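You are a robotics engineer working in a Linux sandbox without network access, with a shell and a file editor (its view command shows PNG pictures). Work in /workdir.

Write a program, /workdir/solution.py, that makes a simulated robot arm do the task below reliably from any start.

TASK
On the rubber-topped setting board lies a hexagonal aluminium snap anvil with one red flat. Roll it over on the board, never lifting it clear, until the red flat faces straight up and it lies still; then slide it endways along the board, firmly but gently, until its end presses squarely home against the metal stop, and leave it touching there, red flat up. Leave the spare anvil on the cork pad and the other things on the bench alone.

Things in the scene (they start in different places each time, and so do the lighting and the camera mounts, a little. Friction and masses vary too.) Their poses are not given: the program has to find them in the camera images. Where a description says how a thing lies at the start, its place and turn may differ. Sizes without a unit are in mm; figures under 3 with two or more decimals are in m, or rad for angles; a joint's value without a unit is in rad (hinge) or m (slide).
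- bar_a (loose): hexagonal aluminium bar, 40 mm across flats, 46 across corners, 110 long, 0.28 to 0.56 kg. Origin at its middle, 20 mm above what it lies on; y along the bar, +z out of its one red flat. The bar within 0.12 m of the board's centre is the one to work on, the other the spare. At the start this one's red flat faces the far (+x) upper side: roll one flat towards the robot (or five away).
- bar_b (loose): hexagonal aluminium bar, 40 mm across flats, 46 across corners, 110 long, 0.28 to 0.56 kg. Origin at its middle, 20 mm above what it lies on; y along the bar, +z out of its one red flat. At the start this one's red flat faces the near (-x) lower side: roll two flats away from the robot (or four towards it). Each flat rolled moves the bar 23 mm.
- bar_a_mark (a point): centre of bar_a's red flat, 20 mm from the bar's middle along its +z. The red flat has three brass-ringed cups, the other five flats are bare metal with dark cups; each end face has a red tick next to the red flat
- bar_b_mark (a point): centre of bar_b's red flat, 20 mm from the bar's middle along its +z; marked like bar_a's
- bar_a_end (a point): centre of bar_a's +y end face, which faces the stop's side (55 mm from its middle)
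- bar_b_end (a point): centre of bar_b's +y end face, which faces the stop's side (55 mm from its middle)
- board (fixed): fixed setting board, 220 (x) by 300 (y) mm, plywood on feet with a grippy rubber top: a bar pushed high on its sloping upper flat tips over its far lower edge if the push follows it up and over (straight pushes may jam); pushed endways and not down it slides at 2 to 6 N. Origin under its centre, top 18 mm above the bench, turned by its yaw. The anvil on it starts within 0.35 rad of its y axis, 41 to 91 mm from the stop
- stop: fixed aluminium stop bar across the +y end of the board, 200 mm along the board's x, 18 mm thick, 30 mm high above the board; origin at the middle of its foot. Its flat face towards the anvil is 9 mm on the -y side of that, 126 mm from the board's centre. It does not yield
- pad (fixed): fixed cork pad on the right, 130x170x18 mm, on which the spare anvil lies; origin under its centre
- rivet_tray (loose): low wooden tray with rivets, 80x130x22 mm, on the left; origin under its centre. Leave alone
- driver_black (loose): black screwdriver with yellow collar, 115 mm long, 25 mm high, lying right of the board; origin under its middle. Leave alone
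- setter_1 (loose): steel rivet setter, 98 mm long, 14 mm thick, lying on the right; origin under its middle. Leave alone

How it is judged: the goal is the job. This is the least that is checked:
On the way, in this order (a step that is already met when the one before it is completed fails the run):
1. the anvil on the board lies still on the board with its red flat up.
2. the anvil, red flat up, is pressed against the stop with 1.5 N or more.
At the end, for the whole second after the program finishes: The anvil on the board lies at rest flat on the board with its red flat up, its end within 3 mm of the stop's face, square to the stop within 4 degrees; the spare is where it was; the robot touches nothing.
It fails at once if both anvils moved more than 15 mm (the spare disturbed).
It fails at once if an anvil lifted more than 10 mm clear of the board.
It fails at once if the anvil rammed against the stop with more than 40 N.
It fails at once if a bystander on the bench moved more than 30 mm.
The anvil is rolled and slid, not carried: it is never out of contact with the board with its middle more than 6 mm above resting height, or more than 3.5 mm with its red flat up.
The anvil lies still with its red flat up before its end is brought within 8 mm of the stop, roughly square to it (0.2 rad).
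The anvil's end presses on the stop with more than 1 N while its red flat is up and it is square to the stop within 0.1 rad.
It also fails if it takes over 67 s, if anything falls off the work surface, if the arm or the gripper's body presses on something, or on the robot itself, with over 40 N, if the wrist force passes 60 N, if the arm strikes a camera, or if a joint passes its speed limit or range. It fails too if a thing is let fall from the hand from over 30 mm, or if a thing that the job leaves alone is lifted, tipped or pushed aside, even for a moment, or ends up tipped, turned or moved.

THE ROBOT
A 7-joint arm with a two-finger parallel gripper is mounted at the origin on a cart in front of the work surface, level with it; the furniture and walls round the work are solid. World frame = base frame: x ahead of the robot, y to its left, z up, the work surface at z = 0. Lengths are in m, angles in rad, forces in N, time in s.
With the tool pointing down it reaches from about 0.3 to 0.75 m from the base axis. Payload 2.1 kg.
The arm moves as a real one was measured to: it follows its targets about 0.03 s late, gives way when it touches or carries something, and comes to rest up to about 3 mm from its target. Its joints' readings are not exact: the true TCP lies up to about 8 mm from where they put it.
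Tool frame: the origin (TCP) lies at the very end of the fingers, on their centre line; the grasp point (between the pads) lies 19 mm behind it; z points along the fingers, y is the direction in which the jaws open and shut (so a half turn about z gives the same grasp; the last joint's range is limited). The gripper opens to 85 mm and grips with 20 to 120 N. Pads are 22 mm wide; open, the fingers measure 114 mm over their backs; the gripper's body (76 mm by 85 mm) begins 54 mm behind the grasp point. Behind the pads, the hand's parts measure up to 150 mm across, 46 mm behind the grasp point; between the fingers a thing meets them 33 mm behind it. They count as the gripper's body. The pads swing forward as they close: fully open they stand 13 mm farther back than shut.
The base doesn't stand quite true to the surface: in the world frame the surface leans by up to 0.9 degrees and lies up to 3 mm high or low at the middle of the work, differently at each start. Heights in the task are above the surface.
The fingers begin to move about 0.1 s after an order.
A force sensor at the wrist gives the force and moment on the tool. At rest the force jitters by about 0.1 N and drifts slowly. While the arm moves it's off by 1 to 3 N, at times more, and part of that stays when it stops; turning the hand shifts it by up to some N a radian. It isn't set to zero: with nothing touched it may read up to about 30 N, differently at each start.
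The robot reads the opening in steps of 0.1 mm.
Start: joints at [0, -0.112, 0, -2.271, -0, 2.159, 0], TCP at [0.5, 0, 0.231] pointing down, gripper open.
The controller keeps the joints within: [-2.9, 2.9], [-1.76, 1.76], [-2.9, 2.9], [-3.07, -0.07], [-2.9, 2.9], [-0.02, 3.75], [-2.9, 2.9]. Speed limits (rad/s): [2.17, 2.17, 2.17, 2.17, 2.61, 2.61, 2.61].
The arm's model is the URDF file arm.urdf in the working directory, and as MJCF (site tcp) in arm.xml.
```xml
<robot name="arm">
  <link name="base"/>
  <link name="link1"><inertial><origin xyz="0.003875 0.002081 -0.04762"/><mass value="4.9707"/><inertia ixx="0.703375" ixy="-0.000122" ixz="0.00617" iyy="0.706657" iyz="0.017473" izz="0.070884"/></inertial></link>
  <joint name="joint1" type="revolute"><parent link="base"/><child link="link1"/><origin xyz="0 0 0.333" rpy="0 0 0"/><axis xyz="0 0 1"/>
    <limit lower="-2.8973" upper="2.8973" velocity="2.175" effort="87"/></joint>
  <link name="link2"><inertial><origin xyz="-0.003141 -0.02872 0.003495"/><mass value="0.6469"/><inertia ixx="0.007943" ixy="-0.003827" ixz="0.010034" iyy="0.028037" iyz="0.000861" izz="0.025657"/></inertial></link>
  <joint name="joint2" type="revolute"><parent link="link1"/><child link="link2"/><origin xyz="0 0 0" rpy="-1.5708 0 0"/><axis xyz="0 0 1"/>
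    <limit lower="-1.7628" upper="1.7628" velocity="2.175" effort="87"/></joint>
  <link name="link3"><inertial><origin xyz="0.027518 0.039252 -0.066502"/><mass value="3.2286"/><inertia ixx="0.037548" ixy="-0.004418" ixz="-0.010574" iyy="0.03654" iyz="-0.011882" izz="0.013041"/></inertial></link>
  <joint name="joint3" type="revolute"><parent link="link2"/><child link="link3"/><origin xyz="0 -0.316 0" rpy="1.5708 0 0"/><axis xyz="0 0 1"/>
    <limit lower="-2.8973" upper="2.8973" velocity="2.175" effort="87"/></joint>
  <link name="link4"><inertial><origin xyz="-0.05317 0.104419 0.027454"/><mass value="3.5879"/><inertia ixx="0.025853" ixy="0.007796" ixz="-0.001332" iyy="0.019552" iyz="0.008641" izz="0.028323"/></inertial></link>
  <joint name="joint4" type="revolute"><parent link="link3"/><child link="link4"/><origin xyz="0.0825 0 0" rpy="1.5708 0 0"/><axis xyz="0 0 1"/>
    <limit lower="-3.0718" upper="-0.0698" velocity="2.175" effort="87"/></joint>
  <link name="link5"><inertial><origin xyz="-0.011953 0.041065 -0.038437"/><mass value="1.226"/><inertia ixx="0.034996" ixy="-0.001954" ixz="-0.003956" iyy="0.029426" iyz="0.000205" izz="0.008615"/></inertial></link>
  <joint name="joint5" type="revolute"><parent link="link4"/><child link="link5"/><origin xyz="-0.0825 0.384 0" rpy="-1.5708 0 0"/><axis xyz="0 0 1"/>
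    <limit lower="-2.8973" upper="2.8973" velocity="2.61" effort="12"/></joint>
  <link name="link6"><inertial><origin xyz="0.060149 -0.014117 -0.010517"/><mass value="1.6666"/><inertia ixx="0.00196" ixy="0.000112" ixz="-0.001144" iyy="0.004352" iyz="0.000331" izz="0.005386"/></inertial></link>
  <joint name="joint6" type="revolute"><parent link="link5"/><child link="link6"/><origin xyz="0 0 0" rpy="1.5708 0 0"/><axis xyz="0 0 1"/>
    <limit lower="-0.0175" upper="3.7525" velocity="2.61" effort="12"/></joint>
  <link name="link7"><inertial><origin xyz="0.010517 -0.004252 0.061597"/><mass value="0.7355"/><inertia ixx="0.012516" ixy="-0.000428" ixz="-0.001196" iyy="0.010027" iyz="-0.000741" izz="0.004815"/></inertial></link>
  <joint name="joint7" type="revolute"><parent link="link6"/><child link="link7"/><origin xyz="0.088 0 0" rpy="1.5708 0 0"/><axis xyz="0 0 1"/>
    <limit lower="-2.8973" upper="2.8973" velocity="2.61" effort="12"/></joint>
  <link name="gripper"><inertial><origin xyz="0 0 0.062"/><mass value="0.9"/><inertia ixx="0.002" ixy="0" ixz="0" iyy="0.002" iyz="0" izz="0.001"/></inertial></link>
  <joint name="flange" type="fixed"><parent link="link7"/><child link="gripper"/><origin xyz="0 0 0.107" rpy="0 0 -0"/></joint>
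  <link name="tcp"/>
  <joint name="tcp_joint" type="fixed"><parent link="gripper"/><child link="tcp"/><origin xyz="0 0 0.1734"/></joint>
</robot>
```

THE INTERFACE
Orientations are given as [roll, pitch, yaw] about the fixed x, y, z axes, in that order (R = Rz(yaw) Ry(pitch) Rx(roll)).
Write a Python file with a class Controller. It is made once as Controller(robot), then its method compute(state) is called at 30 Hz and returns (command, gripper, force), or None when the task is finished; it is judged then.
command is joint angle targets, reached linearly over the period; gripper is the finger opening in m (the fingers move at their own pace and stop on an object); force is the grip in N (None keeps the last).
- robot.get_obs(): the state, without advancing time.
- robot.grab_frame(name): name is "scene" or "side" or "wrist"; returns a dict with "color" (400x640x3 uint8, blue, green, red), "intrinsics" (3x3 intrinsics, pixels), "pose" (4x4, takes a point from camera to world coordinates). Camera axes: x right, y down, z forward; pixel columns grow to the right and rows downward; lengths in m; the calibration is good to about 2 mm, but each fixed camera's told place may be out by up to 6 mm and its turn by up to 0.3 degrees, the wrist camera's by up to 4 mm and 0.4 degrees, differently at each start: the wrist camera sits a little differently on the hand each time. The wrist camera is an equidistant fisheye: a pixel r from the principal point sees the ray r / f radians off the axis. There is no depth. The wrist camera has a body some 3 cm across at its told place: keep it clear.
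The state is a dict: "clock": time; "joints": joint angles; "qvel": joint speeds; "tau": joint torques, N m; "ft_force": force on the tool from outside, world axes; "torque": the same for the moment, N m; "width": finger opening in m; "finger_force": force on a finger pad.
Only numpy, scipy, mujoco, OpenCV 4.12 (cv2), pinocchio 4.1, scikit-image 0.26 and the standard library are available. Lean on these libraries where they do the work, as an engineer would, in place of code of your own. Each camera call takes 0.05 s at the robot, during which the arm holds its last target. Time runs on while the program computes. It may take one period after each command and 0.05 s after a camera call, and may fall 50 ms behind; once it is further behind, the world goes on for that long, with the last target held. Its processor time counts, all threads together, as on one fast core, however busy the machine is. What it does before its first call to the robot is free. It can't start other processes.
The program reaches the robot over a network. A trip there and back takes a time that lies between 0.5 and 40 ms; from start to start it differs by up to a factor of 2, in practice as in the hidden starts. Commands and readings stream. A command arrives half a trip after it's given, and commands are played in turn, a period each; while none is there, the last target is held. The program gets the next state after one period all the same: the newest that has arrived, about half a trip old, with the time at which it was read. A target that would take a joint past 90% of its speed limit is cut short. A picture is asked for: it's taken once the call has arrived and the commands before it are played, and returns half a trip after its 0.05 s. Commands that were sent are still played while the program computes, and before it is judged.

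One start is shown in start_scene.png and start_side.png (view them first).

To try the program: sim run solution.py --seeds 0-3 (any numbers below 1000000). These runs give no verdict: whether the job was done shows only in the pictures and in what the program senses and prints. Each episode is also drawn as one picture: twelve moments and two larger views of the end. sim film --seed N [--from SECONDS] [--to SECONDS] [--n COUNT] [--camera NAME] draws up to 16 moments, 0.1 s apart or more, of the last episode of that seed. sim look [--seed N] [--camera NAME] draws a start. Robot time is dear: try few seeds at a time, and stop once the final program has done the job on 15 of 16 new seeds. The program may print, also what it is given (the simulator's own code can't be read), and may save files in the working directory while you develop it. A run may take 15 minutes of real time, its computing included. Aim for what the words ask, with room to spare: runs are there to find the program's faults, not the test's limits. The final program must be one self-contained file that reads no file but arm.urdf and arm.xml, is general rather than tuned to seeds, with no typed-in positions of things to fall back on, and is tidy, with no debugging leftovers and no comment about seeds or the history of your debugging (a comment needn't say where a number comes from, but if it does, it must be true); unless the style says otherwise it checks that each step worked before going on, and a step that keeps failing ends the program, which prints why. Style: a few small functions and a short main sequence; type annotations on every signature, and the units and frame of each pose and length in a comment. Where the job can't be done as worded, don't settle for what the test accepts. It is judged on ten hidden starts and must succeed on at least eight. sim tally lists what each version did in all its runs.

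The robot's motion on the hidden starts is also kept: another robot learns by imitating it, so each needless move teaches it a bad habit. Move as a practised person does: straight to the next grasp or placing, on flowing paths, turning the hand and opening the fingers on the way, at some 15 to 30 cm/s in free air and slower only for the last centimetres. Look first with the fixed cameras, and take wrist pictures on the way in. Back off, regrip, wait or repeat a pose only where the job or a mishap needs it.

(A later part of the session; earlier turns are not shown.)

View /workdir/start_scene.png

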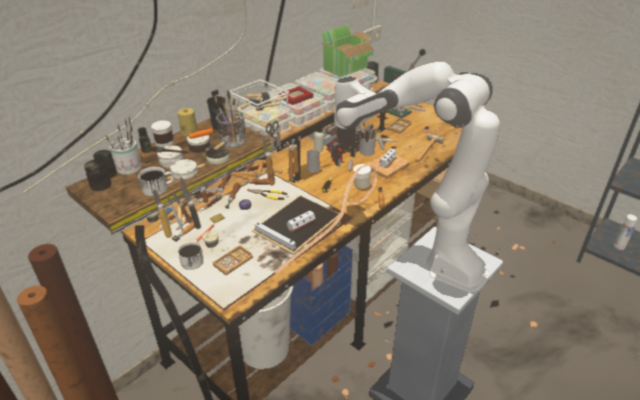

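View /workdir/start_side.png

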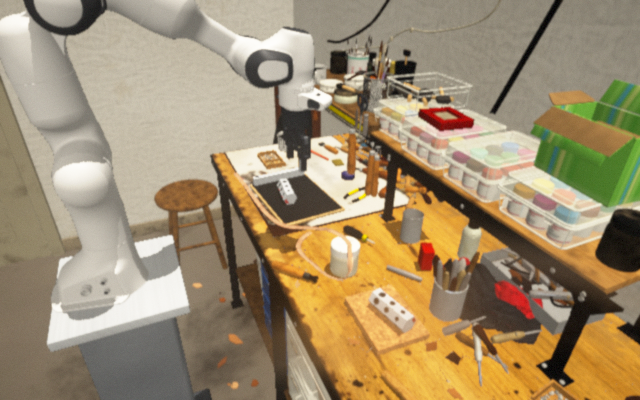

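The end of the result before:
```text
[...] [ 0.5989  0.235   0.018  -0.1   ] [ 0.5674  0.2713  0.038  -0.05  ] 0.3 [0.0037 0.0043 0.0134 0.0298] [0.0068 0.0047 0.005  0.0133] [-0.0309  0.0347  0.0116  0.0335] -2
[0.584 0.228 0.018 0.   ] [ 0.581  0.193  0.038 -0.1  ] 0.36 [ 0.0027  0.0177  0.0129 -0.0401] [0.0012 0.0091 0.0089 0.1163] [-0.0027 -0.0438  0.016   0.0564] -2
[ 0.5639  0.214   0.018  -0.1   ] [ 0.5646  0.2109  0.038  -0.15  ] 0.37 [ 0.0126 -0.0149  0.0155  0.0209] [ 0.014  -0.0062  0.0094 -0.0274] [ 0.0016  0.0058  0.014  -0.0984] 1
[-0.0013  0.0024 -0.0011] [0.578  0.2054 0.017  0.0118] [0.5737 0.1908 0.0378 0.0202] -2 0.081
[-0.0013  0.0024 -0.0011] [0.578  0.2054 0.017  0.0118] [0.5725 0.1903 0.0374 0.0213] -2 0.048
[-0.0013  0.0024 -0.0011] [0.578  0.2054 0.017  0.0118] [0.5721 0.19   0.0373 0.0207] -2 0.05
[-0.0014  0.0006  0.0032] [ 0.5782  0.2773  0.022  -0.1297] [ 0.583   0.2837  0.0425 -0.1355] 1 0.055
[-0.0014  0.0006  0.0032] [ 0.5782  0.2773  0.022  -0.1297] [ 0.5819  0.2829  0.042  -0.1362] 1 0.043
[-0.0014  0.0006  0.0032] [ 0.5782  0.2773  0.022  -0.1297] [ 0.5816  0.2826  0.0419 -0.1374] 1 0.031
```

```bash
cd /workdir; cat solution.py wrap.py > dev.py; sim run dev.py --seeds 3-4
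cat > show.py <<'E'
import pickle,sys,numpy as np,solution as S
np.set_printoptions(precision=1,suppress=True,linewidth=200,floatmode='fixed')
L,P,F=pickle.load(open(f'data/run_{sys.argv[1]}.pkl','rb'));st=int(sys.argv[2])
a=[f for f in F if f[1]==1 and f[2] and f[3]==0][0][4];u=np.array([1e3,1e3,1e3,57.3])
for f in F: print(f[:4],S.relative(a,f[4])*u if f[1]==1 else f[4]*u,round(f[5],2))
for i,l in enumerate(L):
    if i%st==0 and l['tag']!=['go_to_board']: print(f"{l['clock']:.2f}",*l['tag'],S.relative(a,l['cmd'])*u,S.relative(a,l['hand'])*u,S.place(np.r_[0,0,0,-a[3]],l['f']),f"{l['w']*1e3:.0f} {l['width']*1e3:.1f} {l['finger_force']:.0f}")
E
python show.py 0 2
```

```text
seed 3: ran (21.45 s, 0.05 s of it while the program computed)
  peaks (forces smoothed over 0.04 s; joint_speed as a share of its limit): {'wrist_N': 10.6, 'joint_speed': 0.46}
  printed:
    Held: True, pressed home: False, red up: True, gap -21.0 mm, -0.0 degrees off square.
    Held: True, pressed home: False, red up: True, gap -21.6 mm, 0.0 degrees off square.
    Held: True, pressed home: False, red up: True, gap -21.6 mm, 0.0 degrees off square.
    Giving up: the anvil will not sit home against the stop.
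    saved 1
    0.82 0.39 1.00 1.00 0.94 0.94 0.90 0.90 1.00 1.00 1.00 1.00 1.00 1.00
seed 4: ran (9.27 s, 0.11 s of it while the program computed)
  peaks (forces smoothed over 0.04 s; joint_speed as a share of its limit): {'wrist_N': 10.85, 'joint_speed': 0.34}
  printed:
    Held: True, pressed home: True, red up: True, gap -0.4 mm, 0.1 degrees off square.
    saved 0
    0.79 0.62 1.00 1.00 0.87 0.87 0.73 0.73
seed 3 drawn, picture: /workdir/pics/film_12_3.png
seed 4 drawn, picture: /workdir/pics/film_12_4.png
2 run
(48, 2, True, 15) [1.5 1.4 2.8 0.0] 0.79
(48, 1, False, 36) [ -3.9  -7.3 -20.6   0.4] 0.62
(48, 1, True, 48) [0.0 0.0 0.0 0.0] 1.0
(48, 1, True, 0) [0.0 0.0 0.0 0.0] 1.0
(99, 1, True, 48) [-23.6  -0.3   0.0   0.0] 0.87
(99, 1, True, 0) [-23.6  -0.3   0.0   0.0] 0.87
(224, 1, True, 48) [-23.1  64.0   0.0   0.5] 0.73
(224, 1, True, 0) [-23.1  64.0   0.0   0.5] 0.73
1.89 roll [-11.2 -21.0  64.7   2.0] [-12.0 -21.4  64.0   1.9] [0.0 0.0 0.0] 85 85.0 0
2.02 roll [-12.8 -17.8  59.0   1.7] [-11.5 -21.1  64.0   2.0] [-0.2 -1.0  0.9] 85 85.0 0
2.09 roll [-15.3 -12.7  49.4   1.2] [-12.5 -20.5  62.5   1.8] [ 0.1 -2.5  2.8] 85 85.0 0
2.16 roll [-18.0  -7.1  37.8   0.7] [-15.4 -17.1  56.0   1.3] [-0.8 -2.4  3.4] 85 85.0 0
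2.23 roll [-20.3  -2.4  26.2   0.2] [-19.3 -10.1  43.5   0.8] [-0.6 -1.6  2.4] 85 85.0 0
2.29 roll [-21.5  -0.1  16.5   0.0] [-23.4  -2.9  27.9   0.4] [-1.4  0.6 -0.1] 85 85.0 0
2.36 roll [-21.5  -0.0   8.2   0.0] [-25.7   1.4  14.0   0.2] [-1.1 -0.1 -1.7] 85 85.0 0
2.42 roll [-21.5  -0.0   2.2   0.0] [-25.4   1.6   5.1   0.2] [-1.2 -0.3 -0.9] 85 85.0 0
2.49 roll [-23.1  -0.0   1.4   0.0] [-23.4  -0.6   0.3   0.0] [-0.0 -1.7 -0.6] 85 85.0 0
2.56 roll [-27.3   0.0   1.1   0.0] [-22.5  -1.9  -1.2  -0.0] [ 0.2 -1.6 -0.5] 85 85.0 0
2.62 roll [-30.9  -0.0   1.2   0.0] [-24.3  -1.2  -0.6   0.1] [ 0.5 -1.2  0.7] 85 85.0 0
2.69 roll [-33.7   0.0   3.1   0.0] [-28.7  -0.3   0.3   0.1] [ 2.5 -3.6  3.6] 85 85.0 3
2.76 roll [-36.6   0.0   4.8   0.0] [-31.3  -0.5   2.6   0.1] [ 0.3 -0.7  1.2] 85 85.0 1
2.83 roll [-39.7  -0.0   6.1   0.0] [-34.6  -0.5   4.7   0.2] [ 0.5 -0.8  1.7] 85 85.0 1
2.89 roll [-42.9  -0.0   7.1   0.0] [-37.7  -0.5   6.3   0.2] [ 0.5 -0.4  2.1] 85 85.0 1
2.96 roll [-46.1   0.0   7.9   0.0] [-40.6  -0.5   7.4   0.2] [ 0.5 -0.3  2.0] 85 85.0 1
3.02 roll [-49.4  -0.0   8.4   0.0] [-43.5  -0.5   8.3   0.2] [ 0.3 -1.3  2.6] 85 85.0 1
3.09 roll [-52.7  -0.0   8.6   0.0] [-46.8  -0.4   9.1   0.2] [-0.1 -1.3  2.8] 85 85.0 1
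3.16 roll [-56.1   0.0   8.6   0.0] [-50.3  -0.4   9.7   0.2] [-0.1 -1.3  4.2] 85 85.0 1
3.23 roll [-59.4   0.0   8.3   0.0] [-53.9  -0.4  10.0   0.2] [ 0.1 -0.8  4.4] 85 85.0 2
3.29 roll [-63.3  -0.0   7.6   0.0] [-57.5  -0.3  10.0   0.2] [-0.7 -1.0  5.4] 85 85.0 2
3.36 roll [-66.2   0.0   6.8   0.0] [-61.2  -0.3   9.6   0.2] [-1.0 -1.2  6.6] 85 85.0 3
3.42 roll [-65.6   0.0   8.9   0.0] [-65.2  -0.3   9.0   0.2] [-1.6 -1.9  5.5] 85 85.0 3
3.49 roll [-64.1  -0.0  14.2   0.0] [-67.4  -0.3   8.8   0.2] [-1.8 -0.7 -0.1] 85 85.0 0
3.56 roll [-62.7   0.0  19.2   0.0] [-65.9   0.0  10.3   0.1] [-0.8 -0.9 -0.7] 85 85.0 0
3.62 roll [-62.2  -0.0  20.8   0.0] [-62.6  -0.0  15.0  -0.0] [-0.3 -0.3 -0.1] 85 85.0 0
3.76 take_hold [-57.9  -0.1  19.6   0.0] [-60.9  -1.2  22.9  -0.0] [-0.8 -0.5  2.0] 85 85.0 0
3.83 take_hold [-48.0  -0.2  16.6   0.0] [-61.0  -1.1  21.8   0.0] [-2.6 -0.6  1.2] 85 85.0 0
3.89 take_hold [-37.6  -0.3  12.7   0.0] [-56.0  -0.5  19.0   0.0] [-4.0 -0.4  0.3] 85 85.0 0
3.96 take_hold [-31.5  -0.3   8.9   0.0] [-43.8  -0.2  15.0  -0.0] [-1.4 -0.6  0.4] 85 85.0 0
4.03 take_hold [-29.0  -0.3   4.2   0.0] [-31.8  -1.6   9.3  -0.1] [ 1.9 -1.0 -0.1] 60 85.0 0
4.09 take_hold [-26.9  -0.3  -1.7   0.0] [-26.6  -2.9   3.1  -0.1] [ 1.9 -1.4 -0.5] 60 85.0 0
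4.16 take_hold [-25.3  -0.3  -7.6   0.0] [-27.0  -2.8  -2.2   0.0] [-0.6 -2.0 -0.1] 60 83.6 0
4.22 take_hold [-24.1  -0.3 -12.4   0.0] [-27.9  -1.3  -6.6   0.2] [-0.4 -0.2  0.6] 60 75.1 0
4.29 take_hold [-23.6  -0.3 -14.9   0.0] [-27.2  -0.6 -11.2   0.2] [-0.8 -0.4 -0.8] 60 65.8 0
4.36 take_hold [-23.6  -0.3 -15.0   0.0] [-25.8  -1.0 -15.6   0.1] [-0.4 -0.4 -0.7] 0 60.3 0
4.42 take_hold [-23.6  -0.3 -15.0   0.0] [-24.6  -1.6 -17.7   0.1] [ 0.1 -0.8 -0.7] 0 60.1 0
4.49 take_hold [-23.6  -0.3 -15.0   0.0] [-24.0  -1.3 -17.0   0.1] [-0.5 -0.3 -0.3] 0 58.8 0
4.56 take_hold [-23.6  -0.3 -15.0   0.0] [-23.6  -0.7 -15.7   0.1] [-0.6  0.0  0.2] 0 49.5 0
4.62 slide_home [-23.6   0.1 -15.0   0.0] [-24.2  -0.6 -15.1   0.2] [-0.4 -0.4 -1.9] 0 45.0 21
4.69 slide_home [-23.6   1.2 -15.0   0.1] [-24.3  -0.6 -15.2   0.2] [-0.3 -0.6  0.7] 0 45.0 21
4.76 slide_home [-23.6   3.1 -15.1   0.1] [-24.3  -0.5 -15.2   0.2] [ 0.1 -2.0  0.4] 0 45.0 21
4.83 slide_home [-23.6   5.5 -15.1   0.1] [-24.3  -0.4 -15.2   0.2] [-0.5 -3.7  1.0] 0 45.0 21
4.89 slide_home [-23.6   8.4 -15.2   0.1] [-24.2   0.8 -15.2   0.2] [-0.4 -3.7  0.9] 0 45.0 21
4.96 slide_home [-23.7  11.8 -15.3   0.1] [-24.2   3.9 -15.2   0.2] [-0.9 -3.9  1.2] 0 45.0 21
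5.03 slide_home [-23.7  15.5 -15.3   0.1] [-24.3   7.8 -15.2   0.2] [-0.5 -3.2  1.1] 0 45.0 21
5.09 slide_home [-23.7  19.4 -15.4   0.2] [-24.5  11.8 -15.2   0.3] [-0.8 -2.8  1.3] 0 45.0 21
5.16 slide_home [-23.7  23.5 -15.5   0.2] [-24.5  15.6 -15.2   0.3] [-0.6 -3.5  1.3] 0 45.0 21
5.22 slide_home [-23.8  27.8 -15.6   0.2] [-24.5  19.3 -15.2   0.3] [-0.0 -4.1  1.6] 0 45.0 21
5.29 slide_home [-23.8  32.0 -15.7   0.2] [-24.4  23.3 -15.2   0.3] [-0.5 -4.2  2.7] 0 45.0 21
5.36 slide_home [-23.8  36.2 -15.7   0.3] [-24.3  27.5 -15.2   0.4] [-1.1 -4.0  2.1] 0 45.0 21
5.42 slide_home [-23.8  40.2 -15.8   0.3] [-24.3  31.7 -15.2   0.4] [-0.8 -4.3  2.3] 0 45.0 21
5.49 slide_home [-23.9  44.0 -15.9   0.3] [-24.3  35.8 -15.2   0.4] [-0.1 -4.5  2.4] 0 45.0 21
5.56 slide_home [-23.9  47.4 -15.9   0.3] [-24.3  39.6 -15.3   0.4] [-0.4 -4.2  2.5] 0 45.0 21
5.62 slide_home [-23.9  50.5 -16.0   0.3] [-24.2  43.0 -15.3   0.5] [-0.6 -4.4  2.8] 0 45.0 21
5.69 slide_home [-23.9  53.1 -16.0   0.4] [-24.2  46.1 -15.3   0.5] [-0.2 -4.8  3.1] 0 45.0 21
5.76 slide_home [-23.9  55.1 -16.0   0.4] [-24.1  48.8 -15.3   0.5] [-0.3 -4.5  3.2] 0 45.0 21
5.83 slide_home [-23.9  56.7 -16.0   0.4] [-24.1  50.9 -15.3   0.5] [-0.5 -4.9  3.1] 0 45.0 21
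5.89 slide_home [-23.9  58.2 -16.0   0.4] [-24.1  52.5 -15.3   0.5] [-0.7 -5.0  2.8] 0 45.0 21
5.96 slide_home [-24.0  59.7 -16.0   0.4] [-24.0  53.8 -15.3   0.5] [-0.9 -4.9  3.1] 0 45.0 21
6.03 slide_home [-24.0  61.2 -16.0   0.4] [-24.0  55.1 -15.3   0.5] [-0.6 -5.0  2.9] 0 45.0 21
6.09 slide_home [-24.0  62.7 -16.0   0.4] [-23.9  56.6 -15.3   0.5] [-0.3 -4.8  2.8] 0 45.0 21
6.16 slide_home [-24.0  64.1 -16.0   0.4] [-23.9  58.1 -15.3   0.5] [-0.3 -5.0  2.3] 0 45.0 21
6.22 slide_home [-24.0  65.6 -16.0   0.4] [-23.9  59.7 -15.3   0.5] [-0.0 -4.5  3.3] 0 45.0 21
6.29 slide_home [-24.0  67.0 -16.0   0.4] [-23.9  61.1 -15.3   0.5] [-0.7 -5.0  3.2] 0 45.0 21
6.36 slide_home [-24.0  68.3 -16.0   0.4] [-23.9  62.5 -15.3   0.5] [-0.9 -5.4  3.2] 0 45.0 21
6.42 slide_home [-24.0  69.7 -16.0   0.4] [-23.9  63.8 -15.3   0.5] [-0.4 -9.0  4.5] 0 45.0 21
6.49 slide_home [-24.0  71.0 -16.0   0.4] [-23.9  63.7 -15.3   0.5] [-0.9 -7.7  4.3] 0 45.0 21
6.56 slide_home [-24.0  72.3 -16.0   0.4] [-23.9  63.8 -15.3   0.5] [-1.3 -9.2  4.5] 0 45.0 21
6.62 slide_home [-24.0  72.3 -16.0   0.4] [-23.9  63.8 -15.3   0.5] [ -1.4 -10.7   4.8] 0 45.0 21
6.69 slide_home [-24.0  72.3 -16.0   0.4] [-23.9  63.8 -15.3   0.5] [ -1.4 -10.8   4.6] 0 45.0 21
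6.76 slide_home [-24.0  72.3 -16.0   0.4] [-23.9  63.8 -15.3   0.5] [ -1.6 -10.8   4.4] 0 45.0 21
6.83 slide_home [-24.0  72.3 -16.0   0.4] [-23.9  63.8 -15.3   0.5] [ -1.6 -10.9   4.7] 0 45.0 21
6.89 let_go [-24.0  71.9 -16.0   0.4] [-23.9  63.8 -15.3   0.5] [ -1.7 -10.9   4.8] 0 45.0 21
6.96 let_go [-24.0  69.7 -15.8   0.4] [-23.9  63.8 -15.3   0.5] [ -1.8 -10.8   4.8] 0 45.0 21
7.03 let_go [-24.0  66.6 -15.5   0.4] [-23.9  63.7 -15.3   0.5] [-2.3 -8.8  5.3] 0 45.0 21
7.09 let_go [-23.9  64.3 -15.3   0.5] [-23.9  63.5 -15.3   0.5] [-1.9 -4.5  3.5] 0 45.0 21
7.16 let_go [-23.9  63.8 -15.3   0.5] [-23.8  63.3 -15.3   0.5] [-1.3 -1.6  2.5] 0 45.0 21
7.22 let_go [-23.9  63.8 -15.3   0.5] [-23.9  63.3 -15.3   0.5] [-1.1 -0.9  2.3] 85 45.0 21
7.29 let_go [-23.9  63.8 -15.3   0.5] [-23.9  63.3 -15.3   0.5] [-0.8 -0.8  2.2] 85 45.0 21
7.36 let_go [-23.9  63.8 -15.3   0.5] [-24.0  63.2 -15.5   0.5] [-0.3 -0.7  0.6] 85 50.8 0
7.42 let_go [-23.9  63.8 -11.4   0.5] [-24.1  63.0 -15.6   0.5] [-0.4 -0.7  0.4] 85 60.5 0
7.49 let_go [-23.9  63.8  -1.2   0.5] [-23.7  63.2 -14.8   0.5] [-0.7 -0.8 -1.3] 85 70.0 0
7.56 let_go [-23.9  63.8  12.9   0.5] [-22.5  64.1  -9.3   0.5] [-0.2 -0.1 -2.2] 85 79.0 0
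7.62 let_go [-23.9  63.8  28.7   0.5] [-21.6  64.7   3.7   0.5] [-0.0  0.2 -2.0] 85 84.9 0
7.69 let_go [-23.9  63.8  44.0   0.5] [-21.5  64.5  23.0   0.4] [0.4 0.3 0.9] 85 85.0 0
7.76 let_go [-23.9  63.8  56.4   0.5] [-22.1  63.9  43.4   0.4] [ 0.7 -1.0  2.1] 85 85.0 0
7.83 let_go [-23.9  63.8  63.7   0.5] [-23.2  63.4  59.5   0.5] [-0.1 -0.9  2.9] 85 85.0 0
7.89 [-23.9  63.8  64.7   0.5] [-24.1  63.1  68.3   0.5] [ 0.0 -0.0  3.2] 85 85.0 0
```

```bash
cd /workdir; cat > t6.py <<'E'
import pickle,sys,numpy as np,solution as S,cv2
np.set_printoptions(precision=4,suppress=True,linewidth=160)
L,P,F=pickle.load(open(f'data/run_1.pkl','rb'))
class R:
    def grab_frame(s,n):return s.d.pop(0)
r=R();r.d=list(P)
b,a=S.survey([S.take_picture(r,n) for n in('scene','side')]);c=S.WristCamera(r,S.Arm(L[0]).tool(L[0]['joints']));p=c.look()
b2=F[1][4];print(b,b2,a,F[3][4]);im=p.color.copy()
for q,col in((b,(255,0,0)),(b2,(0,255,0))):
    for uv in p.project(S.place(q,S.outline_points(p,S.RUBBER,q)[0])): cv2.circle(im,np.int32(uv),1,col,-1)
cv2.imwrite('pics/z.png',np.vstack([np.hstack([im,P[4]['color']]),np.hstack([P[5]['color'],P[6]['color']])]))
E
python t6.py
```

View /workdir/pics/z.png

```text
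[0.5696 0.193  0.018  0.05  ] [0.5784 0.1679 0.0175 0.0121] [0.5701 0.202  0.038  0.    ] [0.5738 0.1909 0.0379 0.0185]
```

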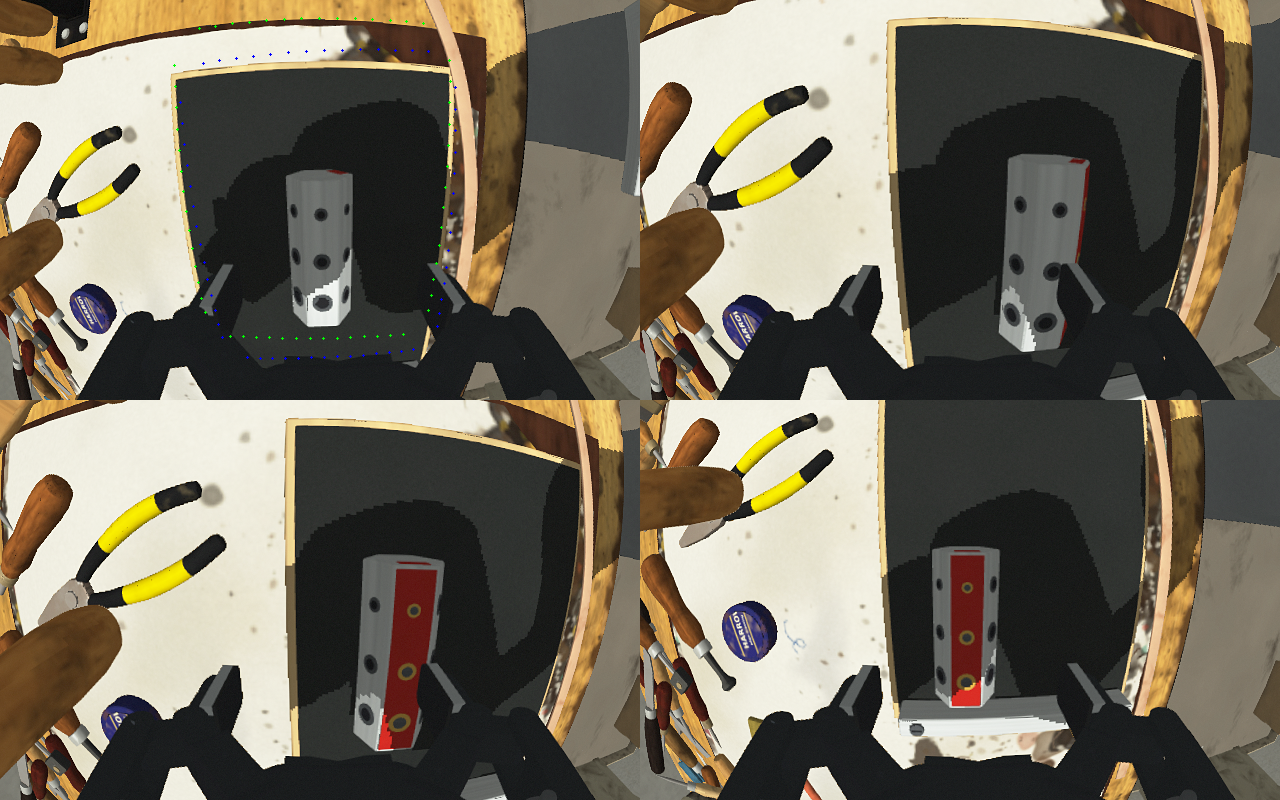

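```bash
cd /workdir; cat > t7.py <<'E'
import pickle,numpy as np,solution as S,cv2
np.set_printoptions(precision=3,suppress=True,linewidth=160)
L,P,F=pickle.load(open(f'data/run_1.pkl','rb'))
z=lambda a,s:cv2.resize(a,None,fx=s,fy=s,interpolation=cv2.INTER_CUBIC)
cv2.imwrite('pics/z.png',np.vstack([np.hstack([z(P[0]['color'][100:260,200:360],5),z(P[1]['color'][70:230,280:440],5)]),np.hstack([z(P[i]['color'][:,:200],2) for i in(3,4,5,6)])]))
print([p['pose'][:3,3] for p in P],max(l['hand'][0] for l in L))
E
python t7.py; sim film --seed 3 --from 3 --to 6.5 --n 12 --camera side
```

View /workdir/pics/z.png

```text
[array([-0.624,  1.308,  1.286]), array([ 0.115, -0.976,  0.726]), array([ 0.423, -0.007,  0.373]), array([0.576, 0.096, 0.249]), array([0.645, 0.115, 0.2  ]), array([0.667, 0.116, 0.201]), array([0.626, 0.183, 0.251]), array([0.626, 0.185, 0.25 ]), array([0.627, 0.185, 0.25 ])] 0.6638240888900293
picture: /workdir/pics/part_0_3.png
```

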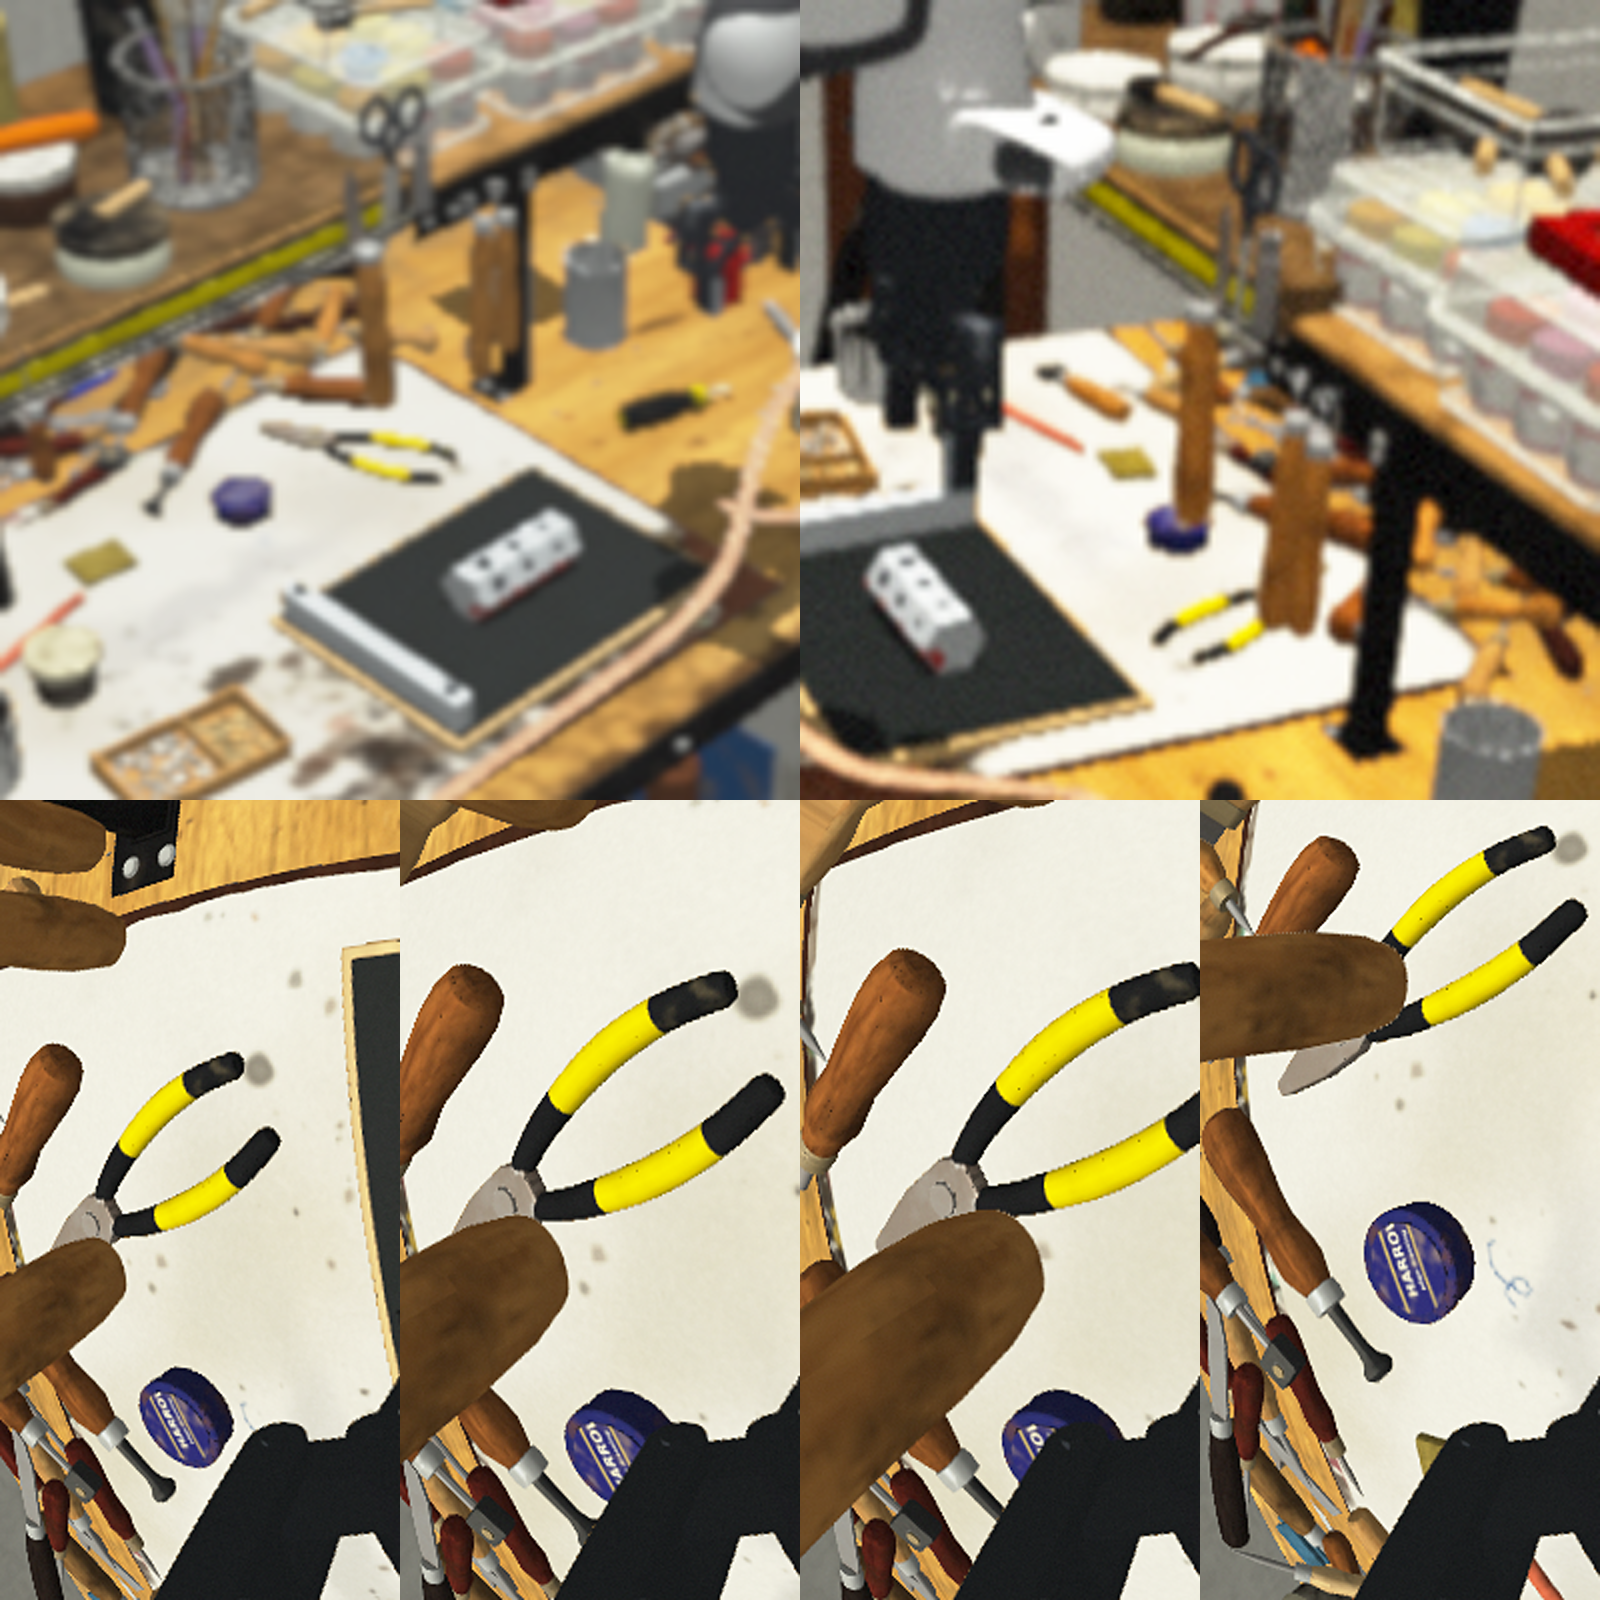

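```bash
cd /workdir; cat > t8.py <<'E'
import pickle,numpy as np,solution as S,cv2
from scipy.optimize import least_squares
np.set_printoptions(precision=3,suppress=True,linewidth=160)
L,P,F=pickle.load(open(f'data/run_1.pkl','rb'))
Q=[S.Picture(p['color'],None,p['intrinsics'],p['pose'],p['name']=='wrist') for p in P]
def tri(obs):
    r=least_squares(lambda x:np.concatenate([Q[i].project(x)-uv for i,uv in obs]),[.75,.2,.1]);print(r.x,abs(r.fun).max())
sc=lambda x,y:(0,(200+x/5,100+y/5));sd=lambda x,y:(1,(280+(x-800)/5,70+y/5))
tri([sc(376,400),sd(1192,522),(3,(50,240)),(4,(62,238)),(5,(97,236)),(6,(85,92))])
tri([sc(370,255),sd(1197,320)])
tri([sc(485,375),sd(1285,630)])
tri([sc(392,100),sd(1255,140)])
tri([sc(505,385),sd(1368,740)])
tri([sc(505,190),sd(1395,440)])
E
python t8.py
```

```text
[0.761 0.163 0.1  ] 5.258660567396674
[0.755 0.168 0.231] 1.2758858249366654
[0.767 0.038 0.058] 0.1456157142365555
[0.763 0.133 0.359] 0.24523116824929048
[ 0.804 -0.021  0.001] 0.22843255358245074
[ 0.794 -0.014  0.213] 0.5630881641052952
```

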